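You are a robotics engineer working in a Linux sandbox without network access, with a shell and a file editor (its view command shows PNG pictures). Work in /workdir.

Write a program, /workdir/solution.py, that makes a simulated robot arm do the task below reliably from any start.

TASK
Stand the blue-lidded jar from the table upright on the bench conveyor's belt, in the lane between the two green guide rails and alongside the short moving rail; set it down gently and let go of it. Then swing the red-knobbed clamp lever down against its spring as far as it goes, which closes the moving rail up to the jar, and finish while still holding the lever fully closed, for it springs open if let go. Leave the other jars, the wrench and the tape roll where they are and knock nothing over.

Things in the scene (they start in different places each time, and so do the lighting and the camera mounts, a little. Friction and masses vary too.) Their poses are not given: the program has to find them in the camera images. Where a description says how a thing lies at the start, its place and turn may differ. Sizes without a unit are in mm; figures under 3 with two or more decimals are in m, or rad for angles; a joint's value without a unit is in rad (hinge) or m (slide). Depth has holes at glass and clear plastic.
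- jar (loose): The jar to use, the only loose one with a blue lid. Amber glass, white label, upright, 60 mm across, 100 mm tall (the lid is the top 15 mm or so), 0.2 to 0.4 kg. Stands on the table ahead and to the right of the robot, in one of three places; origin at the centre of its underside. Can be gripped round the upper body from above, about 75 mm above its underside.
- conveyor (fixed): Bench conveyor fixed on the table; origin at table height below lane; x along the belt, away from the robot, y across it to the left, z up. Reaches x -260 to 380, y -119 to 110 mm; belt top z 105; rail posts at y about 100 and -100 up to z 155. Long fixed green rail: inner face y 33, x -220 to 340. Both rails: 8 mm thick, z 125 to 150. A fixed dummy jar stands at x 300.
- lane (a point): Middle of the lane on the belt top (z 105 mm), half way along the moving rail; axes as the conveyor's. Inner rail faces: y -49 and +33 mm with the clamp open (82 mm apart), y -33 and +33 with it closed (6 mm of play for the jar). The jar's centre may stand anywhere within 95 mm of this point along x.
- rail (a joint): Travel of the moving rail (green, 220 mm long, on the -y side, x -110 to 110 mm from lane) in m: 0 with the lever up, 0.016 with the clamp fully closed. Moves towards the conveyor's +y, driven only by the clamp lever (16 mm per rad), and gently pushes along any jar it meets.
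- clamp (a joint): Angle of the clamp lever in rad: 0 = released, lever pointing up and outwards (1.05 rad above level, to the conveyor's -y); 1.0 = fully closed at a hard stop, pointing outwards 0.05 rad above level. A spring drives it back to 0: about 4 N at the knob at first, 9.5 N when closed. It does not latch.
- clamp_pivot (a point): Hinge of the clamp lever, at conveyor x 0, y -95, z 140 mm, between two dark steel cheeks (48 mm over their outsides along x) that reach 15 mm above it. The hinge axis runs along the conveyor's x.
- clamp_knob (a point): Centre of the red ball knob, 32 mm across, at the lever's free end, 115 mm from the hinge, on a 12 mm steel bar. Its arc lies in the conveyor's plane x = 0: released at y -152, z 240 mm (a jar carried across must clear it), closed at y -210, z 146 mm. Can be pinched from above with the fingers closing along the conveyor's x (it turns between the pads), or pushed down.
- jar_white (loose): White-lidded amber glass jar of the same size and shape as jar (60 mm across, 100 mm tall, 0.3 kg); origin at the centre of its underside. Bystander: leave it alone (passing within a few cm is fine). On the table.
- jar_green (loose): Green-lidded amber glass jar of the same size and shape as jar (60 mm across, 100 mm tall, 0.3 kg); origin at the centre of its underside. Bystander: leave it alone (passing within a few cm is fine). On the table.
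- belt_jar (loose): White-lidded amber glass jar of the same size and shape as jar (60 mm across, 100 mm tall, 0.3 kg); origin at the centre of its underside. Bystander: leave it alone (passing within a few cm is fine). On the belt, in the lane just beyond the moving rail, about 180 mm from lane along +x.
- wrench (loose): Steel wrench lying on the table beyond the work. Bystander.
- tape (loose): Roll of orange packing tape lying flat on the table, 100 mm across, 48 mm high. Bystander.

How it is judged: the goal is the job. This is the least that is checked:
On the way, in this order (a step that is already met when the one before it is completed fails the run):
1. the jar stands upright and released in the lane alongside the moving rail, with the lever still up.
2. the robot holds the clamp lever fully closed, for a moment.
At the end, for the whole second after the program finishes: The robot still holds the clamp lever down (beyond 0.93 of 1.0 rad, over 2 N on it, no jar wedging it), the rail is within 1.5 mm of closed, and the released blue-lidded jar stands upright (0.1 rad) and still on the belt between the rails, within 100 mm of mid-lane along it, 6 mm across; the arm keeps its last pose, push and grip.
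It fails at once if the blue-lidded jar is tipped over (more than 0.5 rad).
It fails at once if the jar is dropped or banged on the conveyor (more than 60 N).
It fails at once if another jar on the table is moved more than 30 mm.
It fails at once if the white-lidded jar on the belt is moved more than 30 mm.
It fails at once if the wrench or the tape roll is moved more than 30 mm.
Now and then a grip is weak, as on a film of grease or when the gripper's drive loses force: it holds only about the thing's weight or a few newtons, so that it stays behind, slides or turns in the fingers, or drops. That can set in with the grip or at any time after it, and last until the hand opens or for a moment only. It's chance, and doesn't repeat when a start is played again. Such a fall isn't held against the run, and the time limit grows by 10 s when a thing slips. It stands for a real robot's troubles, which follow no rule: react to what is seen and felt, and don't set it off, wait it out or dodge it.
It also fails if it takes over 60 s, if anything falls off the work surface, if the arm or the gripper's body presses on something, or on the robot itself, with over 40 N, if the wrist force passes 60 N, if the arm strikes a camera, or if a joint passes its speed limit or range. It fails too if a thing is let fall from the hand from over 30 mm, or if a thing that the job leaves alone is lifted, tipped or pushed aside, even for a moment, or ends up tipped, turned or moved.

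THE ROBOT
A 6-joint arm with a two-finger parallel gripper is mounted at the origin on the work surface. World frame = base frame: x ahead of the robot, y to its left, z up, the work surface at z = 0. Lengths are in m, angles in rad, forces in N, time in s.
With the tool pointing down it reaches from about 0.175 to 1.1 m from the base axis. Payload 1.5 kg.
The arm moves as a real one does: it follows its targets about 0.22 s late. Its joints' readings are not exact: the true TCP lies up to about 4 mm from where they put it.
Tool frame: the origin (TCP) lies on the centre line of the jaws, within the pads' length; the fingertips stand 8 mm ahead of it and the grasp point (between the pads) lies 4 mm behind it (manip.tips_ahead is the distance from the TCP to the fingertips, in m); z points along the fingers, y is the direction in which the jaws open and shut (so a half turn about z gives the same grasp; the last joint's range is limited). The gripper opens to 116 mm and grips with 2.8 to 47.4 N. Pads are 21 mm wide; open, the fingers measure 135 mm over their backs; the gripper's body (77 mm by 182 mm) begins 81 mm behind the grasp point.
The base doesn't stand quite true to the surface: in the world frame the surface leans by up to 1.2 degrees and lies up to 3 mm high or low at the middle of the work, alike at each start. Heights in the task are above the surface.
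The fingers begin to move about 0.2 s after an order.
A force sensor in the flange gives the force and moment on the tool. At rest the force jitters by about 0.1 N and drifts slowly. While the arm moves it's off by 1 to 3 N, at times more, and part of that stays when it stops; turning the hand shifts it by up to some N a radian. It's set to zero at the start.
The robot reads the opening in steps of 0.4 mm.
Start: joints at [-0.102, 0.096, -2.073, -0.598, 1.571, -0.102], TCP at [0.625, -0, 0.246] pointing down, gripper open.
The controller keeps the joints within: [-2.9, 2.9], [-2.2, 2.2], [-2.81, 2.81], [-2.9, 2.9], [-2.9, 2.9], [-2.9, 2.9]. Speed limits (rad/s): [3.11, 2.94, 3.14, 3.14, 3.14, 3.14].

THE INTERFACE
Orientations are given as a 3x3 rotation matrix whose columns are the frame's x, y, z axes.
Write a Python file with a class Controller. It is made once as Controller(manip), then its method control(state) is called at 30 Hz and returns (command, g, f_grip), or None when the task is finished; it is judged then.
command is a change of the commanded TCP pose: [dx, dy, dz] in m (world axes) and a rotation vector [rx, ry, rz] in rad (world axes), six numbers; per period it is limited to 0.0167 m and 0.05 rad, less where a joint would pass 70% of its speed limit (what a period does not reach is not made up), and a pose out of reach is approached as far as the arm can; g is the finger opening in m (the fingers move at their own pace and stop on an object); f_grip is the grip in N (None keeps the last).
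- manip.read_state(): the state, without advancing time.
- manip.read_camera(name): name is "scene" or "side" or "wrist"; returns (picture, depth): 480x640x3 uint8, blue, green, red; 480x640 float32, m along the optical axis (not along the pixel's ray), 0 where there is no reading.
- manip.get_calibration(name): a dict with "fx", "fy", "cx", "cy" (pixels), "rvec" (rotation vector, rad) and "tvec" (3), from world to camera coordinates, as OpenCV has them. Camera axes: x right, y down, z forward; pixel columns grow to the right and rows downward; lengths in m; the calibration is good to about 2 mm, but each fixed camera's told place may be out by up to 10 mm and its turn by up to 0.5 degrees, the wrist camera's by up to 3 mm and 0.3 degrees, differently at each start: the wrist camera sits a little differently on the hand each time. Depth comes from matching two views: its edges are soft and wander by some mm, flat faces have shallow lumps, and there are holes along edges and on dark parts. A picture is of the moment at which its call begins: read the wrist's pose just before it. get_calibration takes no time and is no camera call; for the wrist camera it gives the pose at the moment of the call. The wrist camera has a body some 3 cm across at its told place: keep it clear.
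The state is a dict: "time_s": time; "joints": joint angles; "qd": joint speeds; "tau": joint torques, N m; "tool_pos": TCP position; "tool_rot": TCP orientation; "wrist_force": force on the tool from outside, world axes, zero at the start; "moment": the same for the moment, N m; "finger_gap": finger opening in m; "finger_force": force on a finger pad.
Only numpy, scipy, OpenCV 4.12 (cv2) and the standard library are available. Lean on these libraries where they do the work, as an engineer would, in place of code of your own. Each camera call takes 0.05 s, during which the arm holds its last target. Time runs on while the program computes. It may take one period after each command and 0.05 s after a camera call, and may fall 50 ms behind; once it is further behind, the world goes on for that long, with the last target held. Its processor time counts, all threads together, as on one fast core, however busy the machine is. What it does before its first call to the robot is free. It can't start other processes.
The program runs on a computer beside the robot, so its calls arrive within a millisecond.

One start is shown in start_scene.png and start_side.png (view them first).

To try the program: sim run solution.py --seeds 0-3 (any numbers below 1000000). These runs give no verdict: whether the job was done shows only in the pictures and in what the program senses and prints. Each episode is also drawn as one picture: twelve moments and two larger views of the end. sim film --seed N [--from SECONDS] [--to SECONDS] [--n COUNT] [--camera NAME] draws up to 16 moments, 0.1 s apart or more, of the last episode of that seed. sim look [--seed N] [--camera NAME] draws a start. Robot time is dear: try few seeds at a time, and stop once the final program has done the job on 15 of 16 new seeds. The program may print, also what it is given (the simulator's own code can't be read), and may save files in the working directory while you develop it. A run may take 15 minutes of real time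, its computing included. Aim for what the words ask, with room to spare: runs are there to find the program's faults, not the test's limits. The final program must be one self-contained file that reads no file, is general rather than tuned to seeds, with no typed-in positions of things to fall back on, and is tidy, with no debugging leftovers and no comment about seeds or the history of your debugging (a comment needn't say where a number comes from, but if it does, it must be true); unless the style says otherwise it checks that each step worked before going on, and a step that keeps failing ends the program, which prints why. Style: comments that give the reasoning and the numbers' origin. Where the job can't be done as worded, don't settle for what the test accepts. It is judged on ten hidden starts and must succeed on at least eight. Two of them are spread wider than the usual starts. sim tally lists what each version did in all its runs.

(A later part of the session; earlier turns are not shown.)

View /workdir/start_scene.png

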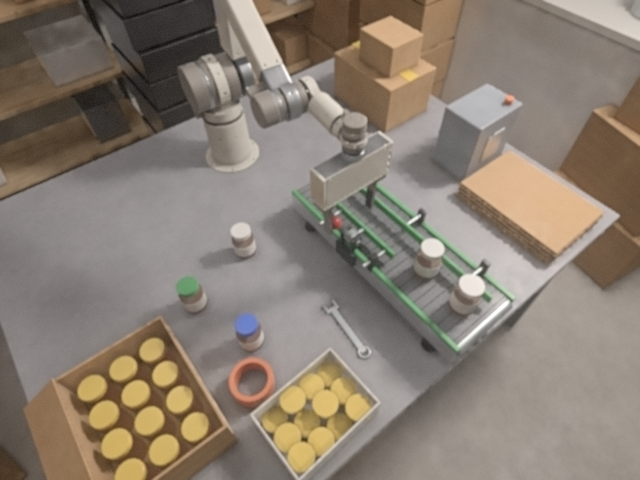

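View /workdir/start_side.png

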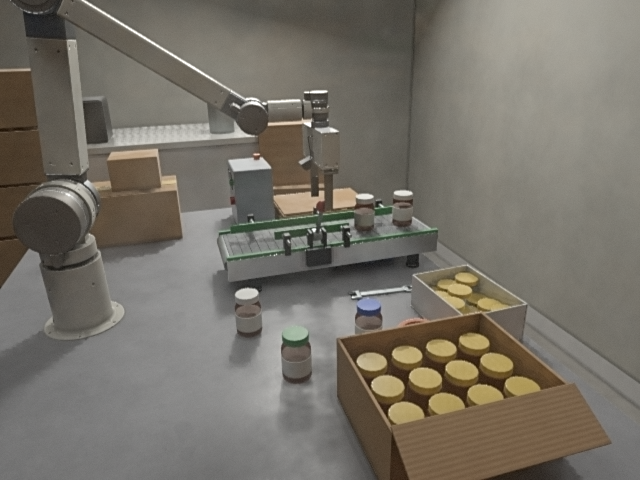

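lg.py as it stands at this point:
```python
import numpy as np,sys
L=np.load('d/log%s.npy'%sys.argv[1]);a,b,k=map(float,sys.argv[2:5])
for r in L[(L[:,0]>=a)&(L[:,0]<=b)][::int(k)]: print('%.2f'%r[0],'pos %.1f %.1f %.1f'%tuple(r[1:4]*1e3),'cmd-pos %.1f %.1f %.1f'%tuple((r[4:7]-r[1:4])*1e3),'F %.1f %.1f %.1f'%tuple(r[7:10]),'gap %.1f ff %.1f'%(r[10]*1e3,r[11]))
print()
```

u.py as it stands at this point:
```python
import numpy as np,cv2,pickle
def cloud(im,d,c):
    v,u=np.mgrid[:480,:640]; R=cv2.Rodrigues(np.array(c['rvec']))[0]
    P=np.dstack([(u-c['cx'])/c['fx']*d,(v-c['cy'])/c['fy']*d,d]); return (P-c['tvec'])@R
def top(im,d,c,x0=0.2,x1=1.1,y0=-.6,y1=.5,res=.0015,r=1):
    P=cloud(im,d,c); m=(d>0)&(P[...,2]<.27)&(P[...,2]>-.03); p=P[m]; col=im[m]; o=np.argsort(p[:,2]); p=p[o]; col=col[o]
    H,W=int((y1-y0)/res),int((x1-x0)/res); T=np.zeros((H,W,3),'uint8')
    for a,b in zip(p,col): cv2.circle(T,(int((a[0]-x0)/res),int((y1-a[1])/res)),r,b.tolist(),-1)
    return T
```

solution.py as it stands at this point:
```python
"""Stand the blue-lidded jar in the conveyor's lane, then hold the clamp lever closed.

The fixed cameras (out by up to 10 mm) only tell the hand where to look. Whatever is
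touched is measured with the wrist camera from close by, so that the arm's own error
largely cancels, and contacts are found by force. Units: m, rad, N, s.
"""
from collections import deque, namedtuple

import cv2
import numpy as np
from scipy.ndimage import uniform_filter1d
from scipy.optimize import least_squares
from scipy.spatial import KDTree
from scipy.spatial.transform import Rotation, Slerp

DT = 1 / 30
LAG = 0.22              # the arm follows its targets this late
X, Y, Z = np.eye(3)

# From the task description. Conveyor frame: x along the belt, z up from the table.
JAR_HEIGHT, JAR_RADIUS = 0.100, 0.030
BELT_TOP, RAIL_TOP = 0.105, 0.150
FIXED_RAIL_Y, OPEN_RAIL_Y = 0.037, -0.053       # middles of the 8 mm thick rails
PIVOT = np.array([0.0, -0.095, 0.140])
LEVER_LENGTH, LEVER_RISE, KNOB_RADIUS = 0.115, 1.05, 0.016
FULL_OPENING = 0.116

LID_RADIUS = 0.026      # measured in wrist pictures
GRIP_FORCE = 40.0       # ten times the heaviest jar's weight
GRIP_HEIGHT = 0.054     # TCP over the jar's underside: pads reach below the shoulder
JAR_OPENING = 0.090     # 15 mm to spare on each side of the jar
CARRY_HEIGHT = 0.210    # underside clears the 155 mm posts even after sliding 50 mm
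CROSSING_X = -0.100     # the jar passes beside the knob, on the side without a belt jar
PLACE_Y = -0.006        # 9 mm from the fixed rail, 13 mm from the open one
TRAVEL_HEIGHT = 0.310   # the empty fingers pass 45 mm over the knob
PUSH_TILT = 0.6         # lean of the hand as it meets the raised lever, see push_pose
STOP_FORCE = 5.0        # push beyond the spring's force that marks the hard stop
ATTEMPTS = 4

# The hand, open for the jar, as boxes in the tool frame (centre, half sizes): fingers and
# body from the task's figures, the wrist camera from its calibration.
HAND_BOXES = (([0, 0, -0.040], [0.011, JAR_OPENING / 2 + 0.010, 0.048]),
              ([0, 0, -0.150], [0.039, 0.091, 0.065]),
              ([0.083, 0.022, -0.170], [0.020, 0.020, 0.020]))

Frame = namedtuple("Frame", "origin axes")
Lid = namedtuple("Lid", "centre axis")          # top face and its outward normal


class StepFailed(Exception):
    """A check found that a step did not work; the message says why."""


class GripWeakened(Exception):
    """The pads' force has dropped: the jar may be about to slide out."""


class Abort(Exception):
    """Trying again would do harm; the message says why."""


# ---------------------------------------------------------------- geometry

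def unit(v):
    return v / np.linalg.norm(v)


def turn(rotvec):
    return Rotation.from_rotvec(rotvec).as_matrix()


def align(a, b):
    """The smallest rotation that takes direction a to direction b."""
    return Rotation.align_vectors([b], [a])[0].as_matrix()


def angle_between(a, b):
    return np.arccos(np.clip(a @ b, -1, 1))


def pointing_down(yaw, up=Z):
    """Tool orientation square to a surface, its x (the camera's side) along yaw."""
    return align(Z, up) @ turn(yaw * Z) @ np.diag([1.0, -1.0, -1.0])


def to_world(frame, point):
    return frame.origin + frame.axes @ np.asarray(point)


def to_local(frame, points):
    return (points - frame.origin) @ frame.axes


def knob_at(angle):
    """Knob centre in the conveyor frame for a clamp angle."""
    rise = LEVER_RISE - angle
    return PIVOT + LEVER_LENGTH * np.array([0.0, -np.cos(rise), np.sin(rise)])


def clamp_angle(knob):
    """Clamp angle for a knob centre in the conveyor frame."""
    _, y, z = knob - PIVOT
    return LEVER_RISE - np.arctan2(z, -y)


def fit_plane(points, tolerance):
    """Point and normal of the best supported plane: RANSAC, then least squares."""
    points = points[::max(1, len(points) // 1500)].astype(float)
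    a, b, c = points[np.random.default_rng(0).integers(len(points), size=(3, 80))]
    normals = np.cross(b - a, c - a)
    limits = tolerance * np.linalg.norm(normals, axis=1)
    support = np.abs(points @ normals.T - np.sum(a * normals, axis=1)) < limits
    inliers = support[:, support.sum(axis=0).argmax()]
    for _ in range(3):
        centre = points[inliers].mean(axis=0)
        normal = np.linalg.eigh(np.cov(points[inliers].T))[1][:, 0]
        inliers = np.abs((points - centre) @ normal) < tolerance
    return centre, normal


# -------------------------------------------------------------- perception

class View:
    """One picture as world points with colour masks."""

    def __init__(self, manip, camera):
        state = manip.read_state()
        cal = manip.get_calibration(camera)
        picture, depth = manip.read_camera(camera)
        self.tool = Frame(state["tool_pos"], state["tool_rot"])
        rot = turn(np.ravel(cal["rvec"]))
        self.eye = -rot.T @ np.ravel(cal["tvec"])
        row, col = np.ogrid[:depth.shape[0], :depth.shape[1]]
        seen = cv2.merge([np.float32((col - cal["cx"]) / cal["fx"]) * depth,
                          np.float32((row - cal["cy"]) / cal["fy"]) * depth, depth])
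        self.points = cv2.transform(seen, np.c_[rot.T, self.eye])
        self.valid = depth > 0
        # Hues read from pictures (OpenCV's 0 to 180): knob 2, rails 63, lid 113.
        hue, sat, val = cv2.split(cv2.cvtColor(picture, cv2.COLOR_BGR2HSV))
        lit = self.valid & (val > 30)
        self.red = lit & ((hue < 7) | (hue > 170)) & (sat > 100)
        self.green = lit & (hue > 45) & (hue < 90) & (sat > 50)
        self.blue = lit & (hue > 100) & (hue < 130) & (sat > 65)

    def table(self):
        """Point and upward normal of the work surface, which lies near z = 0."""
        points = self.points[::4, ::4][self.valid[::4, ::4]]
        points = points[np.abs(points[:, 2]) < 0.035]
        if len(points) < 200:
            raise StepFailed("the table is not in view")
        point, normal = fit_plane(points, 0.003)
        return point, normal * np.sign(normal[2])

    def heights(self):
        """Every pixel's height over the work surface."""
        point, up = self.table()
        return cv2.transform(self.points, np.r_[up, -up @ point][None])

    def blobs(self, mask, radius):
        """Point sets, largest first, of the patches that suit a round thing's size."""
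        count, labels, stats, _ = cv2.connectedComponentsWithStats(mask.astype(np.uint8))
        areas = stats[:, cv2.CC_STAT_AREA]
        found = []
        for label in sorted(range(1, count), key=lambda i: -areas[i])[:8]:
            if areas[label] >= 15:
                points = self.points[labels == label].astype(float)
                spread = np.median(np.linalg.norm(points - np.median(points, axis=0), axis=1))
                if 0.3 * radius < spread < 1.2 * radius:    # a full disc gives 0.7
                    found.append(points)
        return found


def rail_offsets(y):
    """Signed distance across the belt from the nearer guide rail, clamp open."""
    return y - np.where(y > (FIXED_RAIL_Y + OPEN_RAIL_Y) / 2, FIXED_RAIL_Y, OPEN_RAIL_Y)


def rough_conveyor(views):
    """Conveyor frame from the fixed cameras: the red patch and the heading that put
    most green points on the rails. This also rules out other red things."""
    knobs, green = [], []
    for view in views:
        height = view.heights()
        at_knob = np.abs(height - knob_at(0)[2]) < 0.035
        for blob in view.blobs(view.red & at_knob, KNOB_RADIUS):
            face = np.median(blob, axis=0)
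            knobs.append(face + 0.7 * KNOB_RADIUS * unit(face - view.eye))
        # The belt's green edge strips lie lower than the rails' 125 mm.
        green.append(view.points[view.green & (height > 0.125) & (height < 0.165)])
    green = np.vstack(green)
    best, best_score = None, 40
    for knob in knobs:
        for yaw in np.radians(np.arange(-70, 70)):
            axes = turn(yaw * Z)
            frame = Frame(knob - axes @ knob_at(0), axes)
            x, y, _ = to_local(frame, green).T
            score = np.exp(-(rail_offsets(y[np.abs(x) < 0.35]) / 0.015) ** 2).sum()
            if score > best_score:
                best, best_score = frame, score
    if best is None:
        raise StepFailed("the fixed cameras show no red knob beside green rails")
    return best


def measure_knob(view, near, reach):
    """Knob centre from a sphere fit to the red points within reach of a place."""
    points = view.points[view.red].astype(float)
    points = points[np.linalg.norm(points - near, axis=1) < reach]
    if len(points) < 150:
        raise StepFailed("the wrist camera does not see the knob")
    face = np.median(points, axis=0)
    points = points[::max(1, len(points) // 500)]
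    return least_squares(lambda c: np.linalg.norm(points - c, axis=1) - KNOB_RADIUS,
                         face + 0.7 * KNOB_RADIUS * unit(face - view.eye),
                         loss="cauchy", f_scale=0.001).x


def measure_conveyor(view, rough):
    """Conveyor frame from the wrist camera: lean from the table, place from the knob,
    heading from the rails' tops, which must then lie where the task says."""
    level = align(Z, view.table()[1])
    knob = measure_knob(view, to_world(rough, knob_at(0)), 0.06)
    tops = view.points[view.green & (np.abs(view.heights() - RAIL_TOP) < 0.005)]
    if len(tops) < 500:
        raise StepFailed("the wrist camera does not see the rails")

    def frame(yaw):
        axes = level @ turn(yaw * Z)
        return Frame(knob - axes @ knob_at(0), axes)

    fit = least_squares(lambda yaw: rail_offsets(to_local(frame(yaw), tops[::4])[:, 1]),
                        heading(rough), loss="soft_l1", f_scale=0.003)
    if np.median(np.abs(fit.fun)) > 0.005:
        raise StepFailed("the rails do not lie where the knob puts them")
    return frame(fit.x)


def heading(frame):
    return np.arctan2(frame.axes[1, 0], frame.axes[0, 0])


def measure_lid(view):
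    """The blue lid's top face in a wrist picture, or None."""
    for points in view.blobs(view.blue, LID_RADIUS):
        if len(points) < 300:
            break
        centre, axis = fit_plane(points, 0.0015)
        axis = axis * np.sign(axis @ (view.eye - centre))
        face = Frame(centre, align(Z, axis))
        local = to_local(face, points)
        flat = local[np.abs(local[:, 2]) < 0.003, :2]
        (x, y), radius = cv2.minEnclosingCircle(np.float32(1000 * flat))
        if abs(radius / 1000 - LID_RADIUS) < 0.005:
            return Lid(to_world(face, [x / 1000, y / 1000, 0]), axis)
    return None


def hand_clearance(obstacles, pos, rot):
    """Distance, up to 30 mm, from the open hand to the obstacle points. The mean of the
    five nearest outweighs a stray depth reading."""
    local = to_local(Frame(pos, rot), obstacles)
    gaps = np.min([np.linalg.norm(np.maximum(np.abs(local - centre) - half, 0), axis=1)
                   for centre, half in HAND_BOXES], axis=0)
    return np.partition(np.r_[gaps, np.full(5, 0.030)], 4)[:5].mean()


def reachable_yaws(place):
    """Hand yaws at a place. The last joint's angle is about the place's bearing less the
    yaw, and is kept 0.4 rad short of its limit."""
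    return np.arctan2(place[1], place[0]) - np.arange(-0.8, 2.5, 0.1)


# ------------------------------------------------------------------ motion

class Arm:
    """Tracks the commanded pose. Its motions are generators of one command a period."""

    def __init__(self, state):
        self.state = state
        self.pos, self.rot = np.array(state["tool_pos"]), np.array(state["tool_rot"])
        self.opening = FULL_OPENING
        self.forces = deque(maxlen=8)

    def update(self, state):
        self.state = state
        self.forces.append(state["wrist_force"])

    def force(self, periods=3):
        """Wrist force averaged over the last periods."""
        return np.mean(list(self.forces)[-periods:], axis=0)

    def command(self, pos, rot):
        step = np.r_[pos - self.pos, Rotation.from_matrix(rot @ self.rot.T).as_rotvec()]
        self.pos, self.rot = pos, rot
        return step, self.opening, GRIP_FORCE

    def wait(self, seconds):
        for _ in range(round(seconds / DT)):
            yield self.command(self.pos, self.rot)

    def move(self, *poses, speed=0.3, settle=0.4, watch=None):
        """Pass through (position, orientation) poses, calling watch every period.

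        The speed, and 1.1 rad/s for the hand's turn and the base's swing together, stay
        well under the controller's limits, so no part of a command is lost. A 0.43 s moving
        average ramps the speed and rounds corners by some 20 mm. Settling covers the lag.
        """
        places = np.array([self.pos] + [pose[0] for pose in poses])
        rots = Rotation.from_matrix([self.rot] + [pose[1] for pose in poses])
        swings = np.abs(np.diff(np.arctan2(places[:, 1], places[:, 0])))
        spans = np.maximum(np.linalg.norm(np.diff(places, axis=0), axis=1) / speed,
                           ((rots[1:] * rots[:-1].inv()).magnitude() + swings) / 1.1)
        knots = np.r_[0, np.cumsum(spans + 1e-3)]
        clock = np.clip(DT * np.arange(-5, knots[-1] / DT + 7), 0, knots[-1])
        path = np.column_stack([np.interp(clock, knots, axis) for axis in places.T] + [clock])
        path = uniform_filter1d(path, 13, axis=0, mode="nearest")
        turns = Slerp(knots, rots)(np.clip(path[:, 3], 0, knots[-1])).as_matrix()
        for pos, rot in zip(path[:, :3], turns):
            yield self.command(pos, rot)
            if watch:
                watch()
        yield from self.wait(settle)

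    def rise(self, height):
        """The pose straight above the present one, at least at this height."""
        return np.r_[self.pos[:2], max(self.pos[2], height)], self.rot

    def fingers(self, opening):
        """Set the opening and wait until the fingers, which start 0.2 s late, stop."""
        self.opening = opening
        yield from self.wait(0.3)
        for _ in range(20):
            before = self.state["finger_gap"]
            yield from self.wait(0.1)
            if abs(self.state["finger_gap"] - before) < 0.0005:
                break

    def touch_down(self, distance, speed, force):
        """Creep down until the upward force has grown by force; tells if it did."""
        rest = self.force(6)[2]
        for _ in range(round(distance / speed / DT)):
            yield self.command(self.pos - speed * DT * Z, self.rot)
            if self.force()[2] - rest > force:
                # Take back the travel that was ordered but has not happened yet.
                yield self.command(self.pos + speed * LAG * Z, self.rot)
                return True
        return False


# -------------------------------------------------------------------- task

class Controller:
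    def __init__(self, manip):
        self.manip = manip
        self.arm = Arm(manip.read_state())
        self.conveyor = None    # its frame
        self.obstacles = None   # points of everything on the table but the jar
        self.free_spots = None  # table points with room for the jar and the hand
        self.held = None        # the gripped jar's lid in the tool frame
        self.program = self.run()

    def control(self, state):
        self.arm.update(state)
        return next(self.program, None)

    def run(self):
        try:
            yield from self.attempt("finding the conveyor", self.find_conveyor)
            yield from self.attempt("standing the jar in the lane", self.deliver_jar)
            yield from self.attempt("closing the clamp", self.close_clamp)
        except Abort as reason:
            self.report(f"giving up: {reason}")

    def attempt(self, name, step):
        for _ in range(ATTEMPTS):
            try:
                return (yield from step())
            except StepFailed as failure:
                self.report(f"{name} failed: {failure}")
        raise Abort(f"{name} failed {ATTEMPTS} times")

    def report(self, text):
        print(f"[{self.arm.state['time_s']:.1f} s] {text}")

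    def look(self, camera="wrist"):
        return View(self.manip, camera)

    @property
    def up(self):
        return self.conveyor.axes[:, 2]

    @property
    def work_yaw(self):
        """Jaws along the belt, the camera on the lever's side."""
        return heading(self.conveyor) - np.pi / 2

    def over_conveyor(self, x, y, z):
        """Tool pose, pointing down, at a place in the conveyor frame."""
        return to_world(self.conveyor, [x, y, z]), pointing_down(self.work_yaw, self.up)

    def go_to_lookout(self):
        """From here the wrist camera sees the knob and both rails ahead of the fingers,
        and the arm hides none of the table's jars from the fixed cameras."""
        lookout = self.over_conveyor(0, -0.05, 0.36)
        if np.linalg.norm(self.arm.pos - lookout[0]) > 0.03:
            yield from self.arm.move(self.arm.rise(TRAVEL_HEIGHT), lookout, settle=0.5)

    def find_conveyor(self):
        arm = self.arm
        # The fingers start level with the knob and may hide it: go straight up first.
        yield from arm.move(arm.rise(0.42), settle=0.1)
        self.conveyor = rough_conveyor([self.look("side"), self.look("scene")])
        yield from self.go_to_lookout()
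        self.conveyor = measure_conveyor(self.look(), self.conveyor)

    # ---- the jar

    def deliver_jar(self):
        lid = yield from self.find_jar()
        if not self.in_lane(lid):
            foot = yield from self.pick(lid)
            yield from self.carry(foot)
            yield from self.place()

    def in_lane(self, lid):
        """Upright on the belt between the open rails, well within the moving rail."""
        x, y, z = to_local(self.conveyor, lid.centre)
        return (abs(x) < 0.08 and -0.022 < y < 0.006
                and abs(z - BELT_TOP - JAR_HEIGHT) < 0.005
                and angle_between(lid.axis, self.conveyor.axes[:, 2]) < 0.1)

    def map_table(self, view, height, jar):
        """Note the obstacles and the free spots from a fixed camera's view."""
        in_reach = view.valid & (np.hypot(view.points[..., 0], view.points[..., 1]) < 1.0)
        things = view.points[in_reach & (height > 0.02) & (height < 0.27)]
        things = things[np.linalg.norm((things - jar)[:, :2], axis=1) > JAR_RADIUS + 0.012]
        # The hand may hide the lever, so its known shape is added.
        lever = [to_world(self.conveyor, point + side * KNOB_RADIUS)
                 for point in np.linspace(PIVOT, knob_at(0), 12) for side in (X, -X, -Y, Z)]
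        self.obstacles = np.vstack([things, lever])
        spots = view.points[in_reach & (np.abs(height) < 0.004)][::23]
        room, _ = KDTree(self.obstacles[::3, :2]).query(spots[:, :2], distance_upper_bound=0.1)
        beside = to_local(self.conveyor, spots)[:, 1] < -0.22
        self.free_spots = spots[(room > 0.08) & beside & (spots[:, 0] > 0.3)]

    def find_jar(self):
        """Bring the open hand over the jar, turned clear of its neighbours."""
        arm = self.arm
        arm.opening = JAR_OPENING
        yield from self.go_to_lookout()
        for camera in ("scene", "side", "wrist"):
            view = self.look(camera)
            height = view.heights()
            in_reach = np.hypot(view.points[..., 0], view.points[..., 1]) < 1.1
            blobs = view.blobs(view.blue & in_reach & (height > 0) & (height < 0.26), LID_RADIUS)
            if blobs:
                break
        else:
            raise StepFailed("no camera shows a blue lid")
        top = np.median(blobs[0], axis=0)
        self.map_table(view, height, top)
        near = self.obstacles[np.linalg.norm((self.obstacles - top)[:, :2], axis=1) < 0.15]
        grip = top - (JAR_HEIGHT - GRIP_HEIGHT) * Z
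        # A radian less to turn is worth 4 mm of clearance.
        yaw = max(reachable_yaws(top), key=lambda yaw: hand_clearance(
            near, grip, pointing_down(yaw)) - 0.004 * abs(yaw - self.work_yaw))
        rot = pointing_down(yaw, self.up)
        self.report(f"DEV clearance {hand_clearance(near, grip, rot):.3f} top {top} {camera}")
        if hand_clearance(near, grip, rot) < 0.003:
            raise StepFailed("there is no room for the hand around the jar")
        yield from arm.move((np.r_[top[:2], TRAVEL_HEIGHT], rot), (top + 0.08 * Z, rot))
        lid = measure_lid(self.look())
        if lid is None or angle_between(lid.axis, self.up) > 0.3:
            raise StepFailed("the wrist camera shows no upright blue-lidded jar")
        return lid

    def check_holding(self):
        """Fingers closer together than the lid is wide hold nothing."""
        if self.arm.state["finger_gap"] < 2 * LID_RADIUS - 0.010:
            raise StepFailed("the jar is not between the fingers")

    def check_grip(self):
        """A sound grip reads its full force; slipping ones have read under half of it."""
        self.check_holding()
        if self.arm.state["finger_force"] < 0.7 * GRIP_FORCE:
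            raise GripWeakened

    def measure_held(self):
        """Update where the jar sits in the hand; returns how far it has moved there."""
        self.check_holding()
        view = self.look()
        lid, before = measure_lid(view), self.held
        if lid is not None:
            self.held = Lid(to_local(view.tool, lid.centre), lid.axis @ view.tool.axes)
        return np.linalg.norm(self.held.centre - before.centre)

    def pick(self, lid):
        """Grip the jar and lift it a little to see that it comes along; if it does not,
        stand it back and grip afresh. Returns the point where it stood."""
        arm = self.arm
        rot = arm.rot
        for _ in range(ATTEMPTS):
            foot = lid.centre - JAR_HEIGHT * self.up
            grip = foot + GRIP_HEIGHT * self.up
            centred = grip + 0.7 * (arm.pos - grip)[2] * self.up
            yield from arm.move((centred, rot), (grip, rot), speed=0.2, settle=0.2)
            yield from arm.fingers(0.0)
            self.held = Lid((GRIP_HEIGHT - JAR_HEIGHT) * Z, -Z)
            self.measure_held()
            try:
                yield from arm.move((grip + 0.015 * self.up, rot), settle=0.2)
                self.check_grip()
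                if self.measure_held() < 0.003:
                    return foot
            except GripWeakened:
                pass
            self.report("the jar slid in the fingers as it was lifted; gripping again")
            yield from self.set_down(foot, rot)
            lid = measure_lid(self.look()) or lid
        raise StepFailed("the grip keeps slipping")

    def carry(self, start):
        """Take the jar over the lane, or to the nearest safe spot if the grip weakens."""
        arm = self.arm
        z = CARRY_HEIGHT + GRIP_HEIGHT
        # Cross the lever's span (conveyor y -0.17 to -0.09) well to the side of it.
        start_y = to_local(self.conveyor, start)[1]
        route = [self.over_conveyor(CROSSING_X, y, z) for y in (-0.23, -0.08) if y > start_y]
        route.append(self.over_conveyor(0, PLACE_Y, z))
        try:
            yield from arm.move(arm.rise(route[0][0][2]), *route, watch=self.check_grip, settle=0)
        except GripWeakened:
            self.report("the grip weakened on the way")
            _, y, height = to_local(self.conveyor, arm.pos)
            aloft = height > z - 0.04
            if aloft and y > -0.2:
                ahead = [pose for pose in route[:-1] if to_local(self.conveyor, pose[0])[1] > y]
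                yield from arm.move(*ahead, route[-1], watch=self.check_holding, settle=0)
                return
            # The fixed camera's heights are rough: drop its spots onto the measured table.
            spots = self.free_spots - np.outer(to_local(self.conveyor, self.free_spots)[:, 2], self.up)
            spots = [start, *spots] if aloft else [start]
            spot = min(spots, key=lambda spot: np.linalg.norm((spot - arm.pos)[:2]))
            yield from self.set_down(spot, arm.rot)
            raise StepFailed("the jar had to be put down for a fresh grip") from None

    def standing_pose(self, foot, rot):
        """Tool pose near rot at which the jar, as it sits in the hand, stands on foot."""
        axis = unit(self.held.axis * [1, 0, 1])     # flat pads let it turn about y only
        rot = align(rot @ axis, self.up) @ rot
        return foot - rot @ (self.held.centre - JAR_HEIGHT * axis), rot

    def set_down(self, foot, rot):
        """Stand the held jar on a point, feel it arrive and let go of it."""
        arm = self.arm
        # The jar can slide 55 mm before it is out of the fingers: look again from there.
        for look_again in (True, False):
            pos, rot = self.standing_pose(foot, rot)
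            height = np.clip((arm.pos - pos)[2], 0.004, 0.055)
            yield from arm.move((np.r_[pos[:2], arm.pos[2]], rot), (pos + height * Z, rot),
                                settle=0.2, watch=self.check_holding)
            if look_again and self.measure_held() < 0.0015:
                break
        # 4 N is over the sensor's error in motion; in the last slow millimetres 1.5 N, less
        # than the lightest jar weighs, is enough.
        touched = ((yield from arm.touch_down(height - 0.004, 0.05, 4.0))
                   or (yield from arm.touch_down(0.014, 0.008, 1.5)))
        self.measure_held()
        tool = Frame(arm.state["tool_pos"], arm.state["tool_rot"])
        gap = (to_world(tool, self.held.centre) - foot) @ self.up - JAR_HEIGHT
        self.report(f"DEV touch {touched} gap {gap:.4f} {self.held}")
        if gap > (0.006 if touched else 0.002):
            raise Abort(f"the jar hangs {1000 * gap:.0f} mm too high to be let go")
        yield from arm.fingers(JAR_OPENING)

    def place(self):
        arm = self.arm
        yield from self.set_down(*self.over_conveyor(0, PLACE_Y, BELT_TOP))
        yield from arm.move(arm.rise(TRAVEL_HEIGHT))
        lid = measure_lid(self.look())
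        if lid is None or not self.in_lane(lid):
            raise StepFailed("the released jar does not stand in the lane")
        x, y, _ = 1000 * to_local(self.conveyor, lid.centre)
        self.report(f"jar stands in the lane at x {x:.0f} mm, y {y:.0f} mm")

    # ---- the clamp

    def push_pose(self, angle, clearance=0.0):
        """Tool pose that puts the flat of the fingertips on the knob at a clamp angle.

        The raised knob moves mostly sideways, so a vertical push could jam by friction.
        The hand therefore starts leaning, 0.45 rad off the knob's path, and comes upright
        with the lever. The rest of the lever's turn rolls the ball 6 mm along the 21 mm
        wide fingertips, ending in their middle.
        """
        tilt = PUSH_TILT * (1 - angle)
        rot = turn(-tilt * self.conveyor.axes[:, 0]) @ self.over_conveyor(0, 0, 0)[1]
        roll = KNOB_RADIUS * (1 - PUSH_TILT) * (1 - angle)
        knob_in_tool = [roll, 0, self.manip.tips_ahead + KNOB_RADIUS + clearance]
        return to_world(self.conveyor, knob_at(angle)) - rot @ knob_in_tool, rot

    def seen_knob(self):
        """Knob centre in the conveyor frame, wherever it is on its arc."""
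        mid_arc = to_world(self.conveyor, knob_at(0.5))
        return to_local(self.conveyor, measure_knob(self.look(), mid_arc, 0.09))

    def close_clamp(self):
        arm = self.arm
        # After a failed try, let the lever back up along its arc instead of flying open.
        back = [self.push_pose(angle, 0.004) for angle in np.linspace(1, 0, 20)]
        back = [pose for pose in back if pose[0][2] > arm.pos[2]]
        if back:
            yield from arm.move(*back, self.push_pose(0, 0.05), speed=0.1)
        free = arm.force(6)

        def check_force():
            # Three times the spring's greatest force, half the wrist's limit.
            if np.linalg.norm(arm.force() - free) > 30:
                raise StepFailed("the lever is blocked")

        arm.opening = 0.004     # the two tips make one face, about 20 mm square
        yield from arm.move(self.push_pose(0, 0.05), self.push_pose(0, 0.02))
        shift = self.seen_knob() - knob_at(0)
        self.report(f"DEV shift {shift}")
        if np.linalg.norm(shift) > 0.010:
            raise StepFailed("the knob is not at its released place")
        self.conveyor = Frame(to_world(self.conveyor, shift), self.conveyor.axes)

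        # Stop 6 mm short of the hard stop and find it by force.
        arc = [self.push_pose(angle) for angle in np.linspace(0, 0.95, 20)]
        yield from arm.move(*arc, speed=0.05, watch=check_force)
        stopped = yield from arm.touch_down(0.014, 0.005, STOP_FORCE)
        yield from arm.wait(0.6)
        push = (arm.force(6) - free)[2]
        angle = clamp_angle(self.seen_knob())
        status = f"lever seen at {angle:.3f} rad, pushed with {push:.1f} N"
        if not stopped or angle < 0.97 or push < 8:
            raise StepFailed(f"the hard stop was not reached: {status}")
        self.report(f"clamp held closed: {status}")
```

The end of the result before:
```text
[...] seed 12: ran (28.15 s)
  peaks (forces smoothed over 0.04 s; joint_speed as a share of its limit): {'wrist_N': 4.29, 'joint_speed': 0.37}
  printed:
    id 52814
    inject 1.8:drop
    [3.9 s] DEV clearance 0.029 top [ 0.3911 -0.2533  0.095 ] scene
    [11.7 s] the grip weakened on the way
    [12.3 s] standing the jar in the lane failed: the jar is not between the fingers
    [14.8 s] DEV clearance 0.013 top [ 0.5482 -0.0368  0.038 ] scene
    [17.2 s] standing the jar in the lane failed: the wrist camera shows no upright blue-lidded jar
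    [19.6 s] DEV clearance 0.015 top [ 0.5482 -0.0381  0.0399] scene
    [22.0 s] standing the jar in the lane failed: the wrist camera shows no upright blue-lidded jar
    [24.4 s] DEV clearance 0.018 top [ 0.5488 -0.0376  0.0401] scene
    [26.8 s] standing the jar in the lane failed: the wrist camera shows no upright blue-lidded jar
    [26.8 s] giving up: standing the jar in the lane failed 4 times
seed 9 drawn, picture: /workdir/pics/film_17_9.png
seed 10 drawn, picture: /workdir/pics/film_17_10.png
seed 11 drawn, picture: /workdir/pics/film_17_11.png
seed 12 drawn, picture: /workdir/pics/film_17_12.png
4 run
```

```bash
cd /workdir; python3 lg.py 17383 11.4 12.6 2; python3 lg.py 52814 11.4 12.5 2; python3 -c "
from u import *
r=[]
for i in ('17383','52814'):
  f=pickle.load(open('d/fr%s.pkl'%i,'rb')); r.append(np.hstack([f[-2][3][0],f[-1][3][0]]))
cv2.imwrite('d/m.png',np.vstack(r))"; sim film --seed 11 --from 11.6 --to 13.1 --n 16 --camera side
```

View /workdir/d/m.png

```text
11.42 pos 597.8 -324.1 216.3 cmd-pos -14.3 20.2 43.3 F -0.9 -0.7 -2.5 gap 59.3 ff 40.0
11.48 pos 595.4 -320.4 230.8 cmd-pos -19.3 27.3 32.3 F -1.2 0.5 -3.0 gap 59.3 ff 40.0
11.55 pos 593.3 -315.9 244.8 cmd-pos -26.1 35.6 18.9 F -0.5 -0.5 -2.3 gap 59.3 ff 40.0
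11.62 pos 590.3 -309.7 256.6 cmd-pos -32.1 42.6 7.1 F 0.6 -0.4 -1.5 gap 59.3 ff 40.0
11.68 pos 584.4 -300.6 263.6 cmd-pos -35.4 46.7 0.1 F 0.7 -0.7 -1.9 gap 59.3 ff 40.0
11.75 pos 576.6 -289.4 266.9 cmd-pos -25.5 36.4 -3.2 F 1.1 -0.7 -1.6 gap 60.0 ff 2.8
11.82 pos 568.5 -277.7 268.3 cmd-pos -12.5 27.1 -4.6 F -0.1 -0.2 -2.1 gap 60.0 ff 2.8
11.88 pos 562.6 -268.2 268.9 cmd-pos -0.6 20.4 -7.0 F -1.4 0.4 -2.4 gap 60.0 ff 2.8
11.95 pos 560.7 -261.7 269.8 cmd-pos 7.2 16.6 -12.8 F -1.2 0.7 0.5 gap 60.4 ff 0.0
12.02 pos 562.0 -256.9 270.1 cmd-pos 12.0 14.6 -21.0 F -0.1 0.1 0.6 gap 60.4 ff 0.0
12.08 pos 564.0 -252.4 268.9 cmd-pos 16.0 12.9 -30.8 F -1.1 0.1 1.5 gap 60.4 ff 0.0
12.15 pos 567.5 -248.5 264.4 cmd-pos 17.8 11.5 -40.4 F -1.1 0.3 1.7 gap 60.4 ff 0.0
12.22 pos 572.6 -245.4 256.5 cmd-pos 15.2 9.5 -49.7 F -1.1 0.3 1.2 gap 58.9 ff 0.0
12.28 pos 578.1 -242.7 245.9 cmd-pos 9.9 7.0 -58.8 F -1.1 0.0 1.1 gap 52.5 ff 0.0
12.35 pos 583.4 -240.8 233.5 cmd-pos 4.7 5.1 -66.0 F -0.3 0.0 1.7 gap 44.0 ff 0.0
12.42 pos 587.1 -239.4 218.8 cmd-pos 0.9 3.7 -49.0 F -0.4 0.1 0.7 gap 35.5 ff 0.0
12.48 pos 588.6 -238.2 202.5 cmd-pos -0.6 2.4 -27.3 F -0.7 -0.0 0.2 gap 27.0 ff 0.0
12.55 pos 588.2 -236.7 189.0 cmd-pos -0.1 1.0 -5.3 F -1.1 -0.1 -0.1 gap 18.1 ff 0.0

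11.42 pos 399.1 -183.7 270.9 cmd-pos 4.6 40.1 -3.3 F -0.4 0.9 -3.3 gap 58.9 ff 40.0
11.48 pos 400.5 -173.8 270.8 cmd-pos 4.8 40.1 -3.1 F -0.9 0.4 -3.0 gap 58.9 ff 40.0
11.55 pos 401.9 -163.9 270.7 cmd-pos 4.8 40.0 -3.1 F -0.4 0.7 -2.6 gap 58.9 ff 40.0
11.62 pos 403.5 -154.1 270.8 cmd-pos 4.7 40.0 -3.1 F -0.4 0.3 -1.8 gap 58.9 ff 40.0
11.68 pos 405.1 -144.2 270.8 cmd-pos 4.4 35.5 -3.3 F -0.7 1.6 -2.6 gap 59.3 ff 2.8
11.75 pos 406.7 -134.5 270.9 cmd-pos 3.8 26.4 -5.9 F -0.9 1.6 -2.7 gap 59.3 ff 2.8
11.82 pos 408.2 -126.0 270.8 cmd-pos 3.3 18.7 -11.6 F -0.4 1.2 -3.0 gap 59.3 ff 2.8
11.88 pos 409.1 -119.9 270.0 cmd-pos 3.3 13.3 -19.5 F 0.2 1.4 0.3 gap 60.0 ff 0.0
11.95 pos 409.8 -115.7 268.6 cmd-pos 3.6 9.7 -29.9 F -0.5 1.2 0.1 gap 60.4 ff 0.0
12.02 pos 411.7 -113.4 265.9 cmd-pos 2.7 8.1 -42.1 F 0.4 0.6 1.2 gap 60.4 ff 0.0
12.08 pos 413.4 -111.7 259.2 cmd-pos 1.9 7.1 -53.4 F -0.4 0.8 0.3 gap 60.4 ff 0.0
12.15 pos 414.6 -110.3 248.9 cmd-pos 0.7 5.8 -63.0 F 0.1 1.0 1.8 gap 60.4 ff 0.0
12.22 pos 416.1 -109.5 235.9 cmd-pos -0.7 4.9 -69.3 F -0.2 0.8 0.2 gap 56.1 ff 0.0
12.28 pos 417.4 -109.0 220.4 cmd-pos -2.0 4.4 -70.1 F 0.3 1.1 1.0 gap 48.3 ff 0.0
12.35 pos 418.1 -108.6 203.1 cmd-pos -2.7 4.1 -59.0 F 0.4 1.2 -0.2 gap 39.8 ff 0.0
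12.42 pos 418.0 -108.3 185.4 cmd-pos -2.7 3.7 -37.5 F -0.1 1.4 -0.7 gap 31.2 ff 0.0
12.48 pos 416.6 -107.5 170.1 cmd-pos -1.2 3.0 -15.2 F 0.0 1.7 -0.7 gap 22.4 ff 0.0

picture: /workdir/pics/part_0_11.png
```

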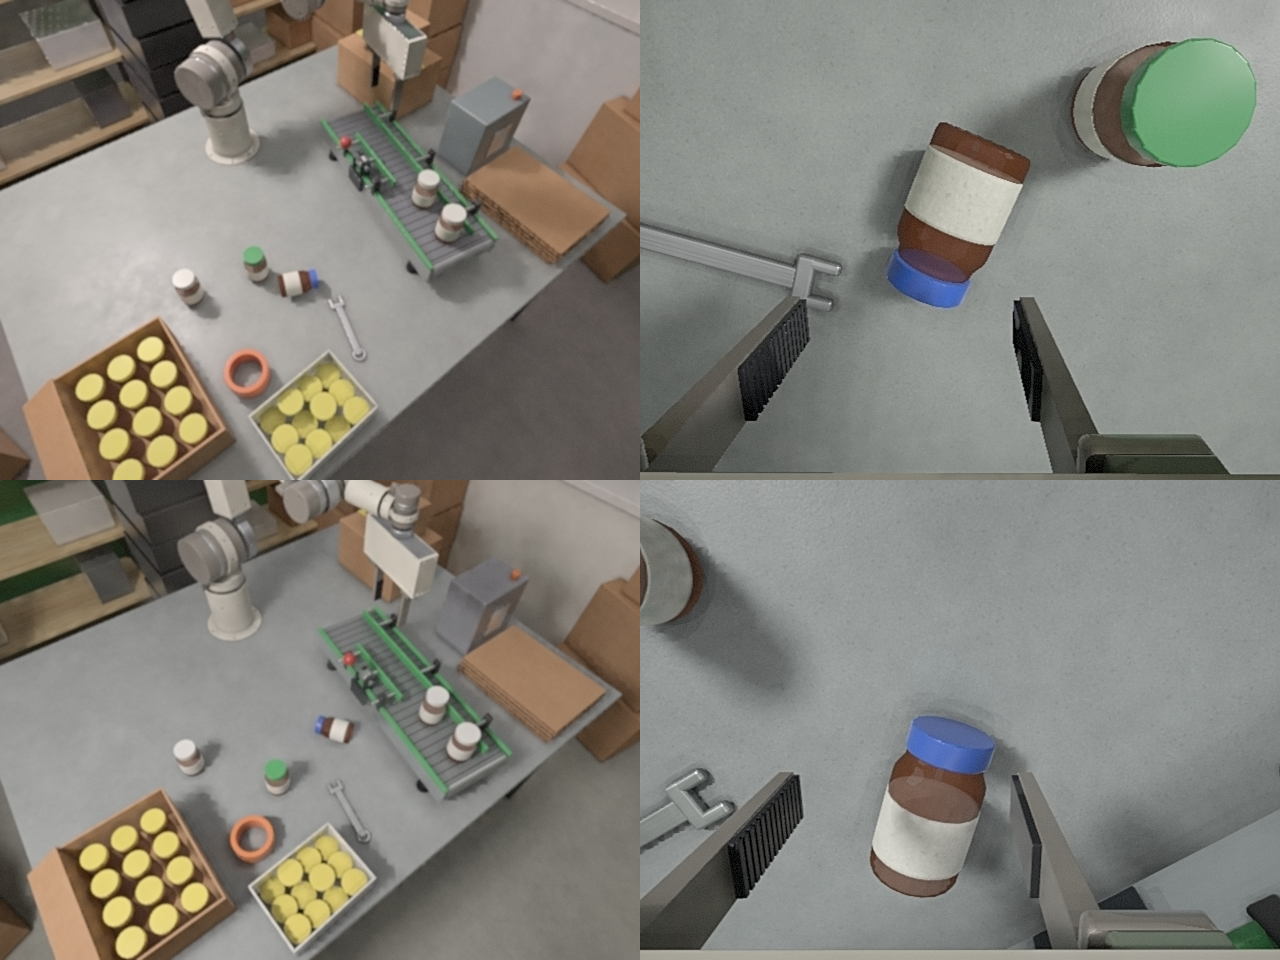

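```bash
cd /workdir; python3 - <<'E'
from u import *
np.set_printoptions(precision=0,suppress=True)
o=pickle.load(open('d/p0.pkl','rb'));st=o['st']
P=np.vstack([cloud(*o[n])[o[n][1]>0] for n in ('side','scene')]);T=(P-st['tool_pos'])@st['tool_rot']
for z in np.arange(-.04,-.38,-.02):
    q=T[(abs(T[:,2]-z)<.01)&(abs(T[:,0])<.25)&(abs(T[:,1])<.15)]
    if len(q): print(round(z,2),len(q),np.percentile(q[:,0],[1,99])*1e3,np.percentile(q[:,1],[1,99])*1e3, 'y of -x part',np.percentile(q[q[:,0]<-.05,1],[5,95])*1e3 if (q[:,0]<-.05).any() else '')
E
python3 - <<'E'
s=open('/workdir/solution.py').read()
def between(a,b,new):
    global s
    i=s.index(a); j=s.index(b,i); s=s[:i]+new+s[j:]
def rep(a,b):
    global s
    assert a in s,a; s=s.replace(a,b)
between("# The hand, open","\nFrame =",'''# The hand, open for the jar, as boxes in the tool frame (centre, half sizes): fingers and
# body from the task's figures, the wrist camera from its calibration, and the bracket
# opposite it and the wrist from depth pictures. The wrist's box is for jaws that open
# towards the robot's base.
HAND_BOXES = (([0, 0, -0.040], [0.011, JAR_OPENING / 2 + 0.010, 0.048]),
              ([0, 0, -0.150], [0.039, 0.091, 0.065]),
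              ([0.083, 0.022, -0.170], [0.020, 0.020, 0.020]),
              ([-0.045, 0, -0.110], [0.025, 0.030, 0.030]))
WRIST_BOX = ([0, 0, -0.280], [0.060, 0.230, 0.070])
''')
rep("1.1 rad/s","1.4 rad/s"); rep("/ 1.1)","/ 1.4)")
rep("def hand_clearance(obstacles, pos, rot):",'''def measure_lying_jar(view):
    """The lid of the jar lying on its side in a wrist picture, or None. Glass gives no
    depth, so level cylinders on one axis are fitted to the lid's rim and the label."""
    blobs = view.blobs(view.blue, LID_RADIUS)
    if not blobs:
        return None
    rim = blobs[0][::3]
    hub = np.r_[np.median(rim[:, :2], axis=0), np.percentile(rim[:, 2], 98) - LID_RADIUS]
    others = view.points[view.valid & ~view.blue][::5]
    others = others[(np.linalg.norm(others - hub, axis=1) < 0.11) & (others[:, 2] > hub[2])]

    def cylindrical(points, origin, yaw):
        local = to_local(Frame(origin, turn(yaw * Z)), points)
        return local[:, 0], np.hypot(local[:, 1], local[:, 2])

    def on_body(yaw):
        along, radial = cylindrical(others, hub, yaw)
        return others[(along > -0.09) & (along < -0.02) & (np.abs(radial - JAR_RADIUS) < 0.005)]

    yaw = max(np.radians(np.arange(0, 360, 4)), key=lambda yaw: len(on_body(yaw)))
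    label = on_body(yaw)
    if len(label) < 150:
        return None
    fit = least_squares(lambda q: np.r_[cylindrical(label, q[:3], q[3])[1] - JAR_RADIUS,
                                        cylindrical(rim, q[:3], q[3])[1] - LID_RADIUS,
                                        q[:3] - hub],       # pins the slide along the axis
                        np.r_[hub, yaw], loss="cauchy", f_scale=0.001)
    if np.median(np.abs(fit.fun[:len(label)])) > 0.0015:
        return None
    origin, yaw = fit.x[:3], fit.x[3]
    axis = turn(yaw * Z) @ X
    return Lid(origin + np.percentile(cylindrical(rim, origin, yaw)[0], 95) * axis, axis)


def hand_clearance(obstacles, pos, rot, boxes=HAND_BOXES):''')
rep("for centre, half in HAND_BOXES]","for centre, half in boxes]")
between("def reachable_yaws","# ------------------------------------------------------------------ motion",'''def bearing(vector):
    return np.arctan2(vector[1], vector[0])


def reachable_yaws(place):
    """Hand yaws at a place, over half a turn of them. The last joint's angle is about the
    place's bearing less the yaw, and is kept 0.4 rad short of its limit."""
    return bearing(place) - np.arange(-0.8, 2.5, 0.1)


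''')
between("def heading","def measure_lid","")
rep("heading(rough)","bearing(rough.axes @ X)"); rep("heading(self.conveyor)","bearing(self.conveyor.axes @ X)")
b='''def bearing(vector):
    return np.arctan2(vector[1], vector[0])


'''
rep(b,""); rep("def pointing_down",b+"def pointing_down")
rep('''        self.program =''','''        self.put_aside = None   # where the jar was just stood for a fresh grip
        self.program =''')
rep('''        if not self.in_lane(lid):
            foot''','''        if not self.upright(lid):
            self.report("the jar lies on its side; standing it up")
            yield from self.stand_up(lid)
            lid = yield from self.find_jar()
            if not self.upright(lid):
                raise StepFailed("the jar still lies on its side")
        if not self.in_lane(lid):
            foot''')
rep('''    def in_lane(''','''    def upright(self, lid):
        return angle_between(lid.axis, self.up) < 0.5

    def in_lane(''')
rep('''        self.free_spots = spots[(room > 0.08) & beside & (spots[:, 0] > 0.3)]
''','''        radius = np.hypot(spots[:, 0], spots[:, 1])
        easy_reach = (radius > 0.38) & (radius < 0.8) & (spots[:, 0] > 0.1)
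        spots = spots[(room > 0.08) & beside & easy_reach]
        # A fixed camera's heights are rough: put the spots on the table as measured.
        self.free_spots = spots - np.outer(to_local(self.conveyor, spots)[:, 2], self.up)
''')
between("            # The fixed camera's heights","            spot = min","            spots = [start, *self.free_spots] if aloft else [start]\n")
rep('''            raise StepFailed("the jar had''','''            self.put_aside = spot
            raise StepFailed("the jar had''')
between("    def find_jar","        for camera in",'''    def spot_lid(self):
        """The lid's rough place; maps the table from the same picture."""
        yield from self.go_to_lookout()
''')
between("            if blobs:\n                break","        near = self.obst",'''            if blobs:
                top = np.median(blobs[0], axis=0)
                self.map_table(view, height, top)
                return top
        raise StepFailed("no camera shows a blue lid")

    def find_jar(self):
        """Bring the open hand over the jar, turned clear of its neighbours; measure it."""
        arm = self.arm
        arm.opening = JAR_OPENING
        if self.put_aside is None:
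            top = yield from self.spot_lid()
        else:
            top, self.put_aside = self.put_aside + JAR_HEIGHT * self.up, None
''')
between('        self.report(f"DEV clearance',"    def check_holding",'''        self.report(f"DEV clearance {hand_clearance(near, grip, rot):.3f} top {top}")
        route = [(top + 0.09 * Z, rot)]
        if np.linalg.norm((top - arm.pos)[:2]) > 0.03:
            route[:0] = [arm.rise(TRAVEL_HEIGHT), (np.r_[top[:2], TRAVEL_HEIGHT], rot)]
        if hand_clearance(near, *route[-1]) < 0.005:
            raise StepFailed("there is no room for the hand over the jar")
        yield from arm.move(*route)
        view = self.look()
        lid = measure_lid(view)
        if lid is None or not self.upright(lid):
            lid = measure_lying_jar(view)
        elif not self.in_lane(lid) and hand_clearance(near, grip, rot) < 0.003:
            raise StepFailed("there is no room for the hand around the jar")
        if lid is None:
            raise StepFailed("the wrist camera does not show the jar")
        return lid

''')
rep('''    # ---- the clamp
''','''    # ---- a jar that fell on its side after a slip

    def righting_poses(self, spot, lid_side):
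        """Tool poses at a spot: square on the lying jar, leaning 45 degrees towards its lid,
        and 45 degrees the other way with the jar upright. The jaws open towards the base,
        so the lean is sideways, where the wrist is far from its limits."""
        rot = pointing_down(bearing(spot) - np.pi / 2, self.up)
        lean = turn(lid_side * np.pi / 4 * Y)
        lying = spot + JAR_RADIUS * self.up
        return (lying, rot), (lying, rot @ lean.T), (spot + GRIP_HEIGHT * self.up, rot @ lean)

    def stand_up(self, lid):
        """Lay the jar where there is room to lean the hand, then turn it upright."""
        arm = self.arm
        grip = lid.centre - (JAR_HEIGHT - GRIP_HEIGHT) * lid.axis
        self.obstacles = self.obstacles[np.linalg.norm(self.obstacles - grip, axis=1) > 0.065]
        lowest_yaw = reachable_yaws(grip).min()
        rot = pointing_down(lowest_yaw + (bearing(lid.axis) - lowest_yaw) % np.pi, self.up)
        lid_side = np.sign(lid.axis @ rot @ X)
        spots = sorted(self.free_spots[::3], key=lambda spot: np.linalg.norm(spot - grip))
        spot = next((spot for spot in spots if all(
            hand_clearance(self.obstacles[::7], *pose, (*HAND_BOXES, WRIST_BOX)) > 0.029
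            for pose in self.righting_poses(spot, lid_side)[1:])), None)
        self.report(f"DEV lying {lid} spot {spot} clear {hand_clearance(self.obstacles, grip, rot)}")
        if spot is None or hand_clearance(self.obstacles, grip, rot) < 0.003:
            raise StepFailed("there is no room to stand the jar up")
        square, leaning, standing = self.righting_poses(spot, lid_side)

        yield from arm.move((np.r_[grip[:2], arm.pos[2]], rot), (grip, rot), speed=0.2, settle=0.2)
        yield from arm.fingers(0.0)
        over = (JAR_HEIGHT + 0.03) * Z if grip[2] < BELT_TOP else (TRAVEL_HEIGHT - 0.01) * Z
        yield from arm.move(arm.rise((square[0] + over)[2]), (square[0] + over, square[1]),
                            (square[0] + 0.008 * Z, square[1]), watch=self.check_holding)
        if not (yield from arm.touch_down(0.025, 0.015, 1.5)):
            self.report("the lying jar met the table unfelt")
        yield from arm.fingers(JAR_OPENING)

        yield from arm.move(leaning, settle=0.1)
        yield from arm.fingers(0.0)
        axis = self.up @ standing[1]
        self.held = Lid((JAR_HEIGHT - GRIP_HEIGHT) * axis, axis)
        aloft = standing[0] + 0.04 * Z      # the jar's foot swings 30 mm over the table
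        yield from arm.move((aloft, leaning[1]), (aloft, standing[1]), watch=self.check_holding,
                            settle=0)
        yield from self.set_down(spot, standing[1])
        yield from arm.move((arm.pos + 0.08 * Z, arm.rot), settle=0)
        self.put_aside = spot

    # ---- the clamp
''')
open('/workdir/solution.py','w').write(s)
E
cat > t2.py <<'E'
import pickle,numpy as np,solution as S,time
class M:
    def __init__(s,f): s.f=f
    def read_state(s): return s.f[1]
    def get_calibration(s,n): return s.f[2]
    def read_camera(s,n): return s.f[3]
for i in ('17383','52814'):
  F=pickle.load(open('d/fr%s.pkl'%i,'rb'))
  for f in F[-5::2]:
    t=time.time();v=S.View(M(f),'wrist');print(S.measure_lid(v),time.time()-t,S.measure_lying_jar(v),time.time()-t)
E
python3 t2.py
```

```text
-0.04 174 [-31.  35.] [-135.   75.] y of -x part 
-0.06 170 [-12.  30.] [-83.  74.] y of -x part 
-0.08 143 [-43.  33.] [-91.  89.] y of -x part 
-0.1 319 [-49.  20.] [-94.  95.] y of -x part [-129.    4.]
-0.12 586 [-31.  25.] [-87.  95.] y of -x part [-141.   -1.]
-0.14 750 [-31.  23.] [-97.  95.] y of -x part [-117.   -8.]
-0.16 798 [-44.  25.] [-104.   95.] y of -x part [-101.   74.]
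-0.18 928 [-122.   24.] [-97.  95.] y of -x part [-80.  90.]
-0.2 1506 [-190.   22.] [-82. 104.] y of -x part [ -5. 105.]
-0.22 931 [-207.   21.] [-28. 108.] y of -x part [  8. 106.]
-0.24 1773 [-228.   24.] [-41. 109.] y of -x part [  0. 107.]
-0.26 2509 [-243.   22.] [-23. 106.] y of -x part [-13. 105.]
-0.28 1860 [-246.   21.] [-18. 104.] y of -x part [-8. 98.]
-0.3 577 [-249. -195.] [-9. 62.] y of -x part [16. 60.]
-0.32 361 [-250. -224.] [11. 58.] y of -x part [15. 56.]
-0.34 1 [-247. -247.] [20. 20.] y of -x part [20. 20.]
None 0.020311832427978516 Lid(centre=array([ 0.60769337, -0.08226137,  0.03357713]), axis=array([0.38880969, 0.92131809, 0.        ])) 0.04701948165893555
None 0.007720470428466797 Lid(centre=array([ 0.60863729, -0.08056474,  0.03360267]), axis=array([0.38826463, 0.92154792, 0.        ])) 0.026035070419311523
None 0.005476236343383789 Lid(centre=array([ 0.6040561 , -0.08711654,  0.0336901 ]), axis=array([0.38909823, 0.92119627, 0.        ])) 0.02384042739868164
Lid(centre=array([ 0.53025699, -0.0301665 ,  0.03404887]), axis=array([-0.831515  , -0.5554151 ,  0.00984181])) 0.006505250930786133 Lid(centre=array([ 0.5308139 , -0.03173921,  0.03498379]), axis=array([-0.83246685, -0.55407485,  0.        ])) 0.024586200714111328
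Lid(centre=array([ 0.53111223, -0.03154687,  0.03370284]), axis=array([-0.83509417, -0.54990213,  0.01501257])) 0.004422187805175781 Lid(centre=array([ 0.53071879, -0.03174915,  0.03493282]), axis=array([-0.83307884, -0.55315427,  0.        ])) 0.02203845977783203
Lid(centre=array([ 0.5317283 , -0.03235178,  0.03320759]), axis=array([-0.83202371, -0.55465888,  0.00949053])) 0.00423741340637207 Lid(centre=array([ 0.53080342, -0.03176718,  0.03491883]), axis=array([-0.83206843, -0.554673  ,  0.        ])) 0.02219533920288086
```

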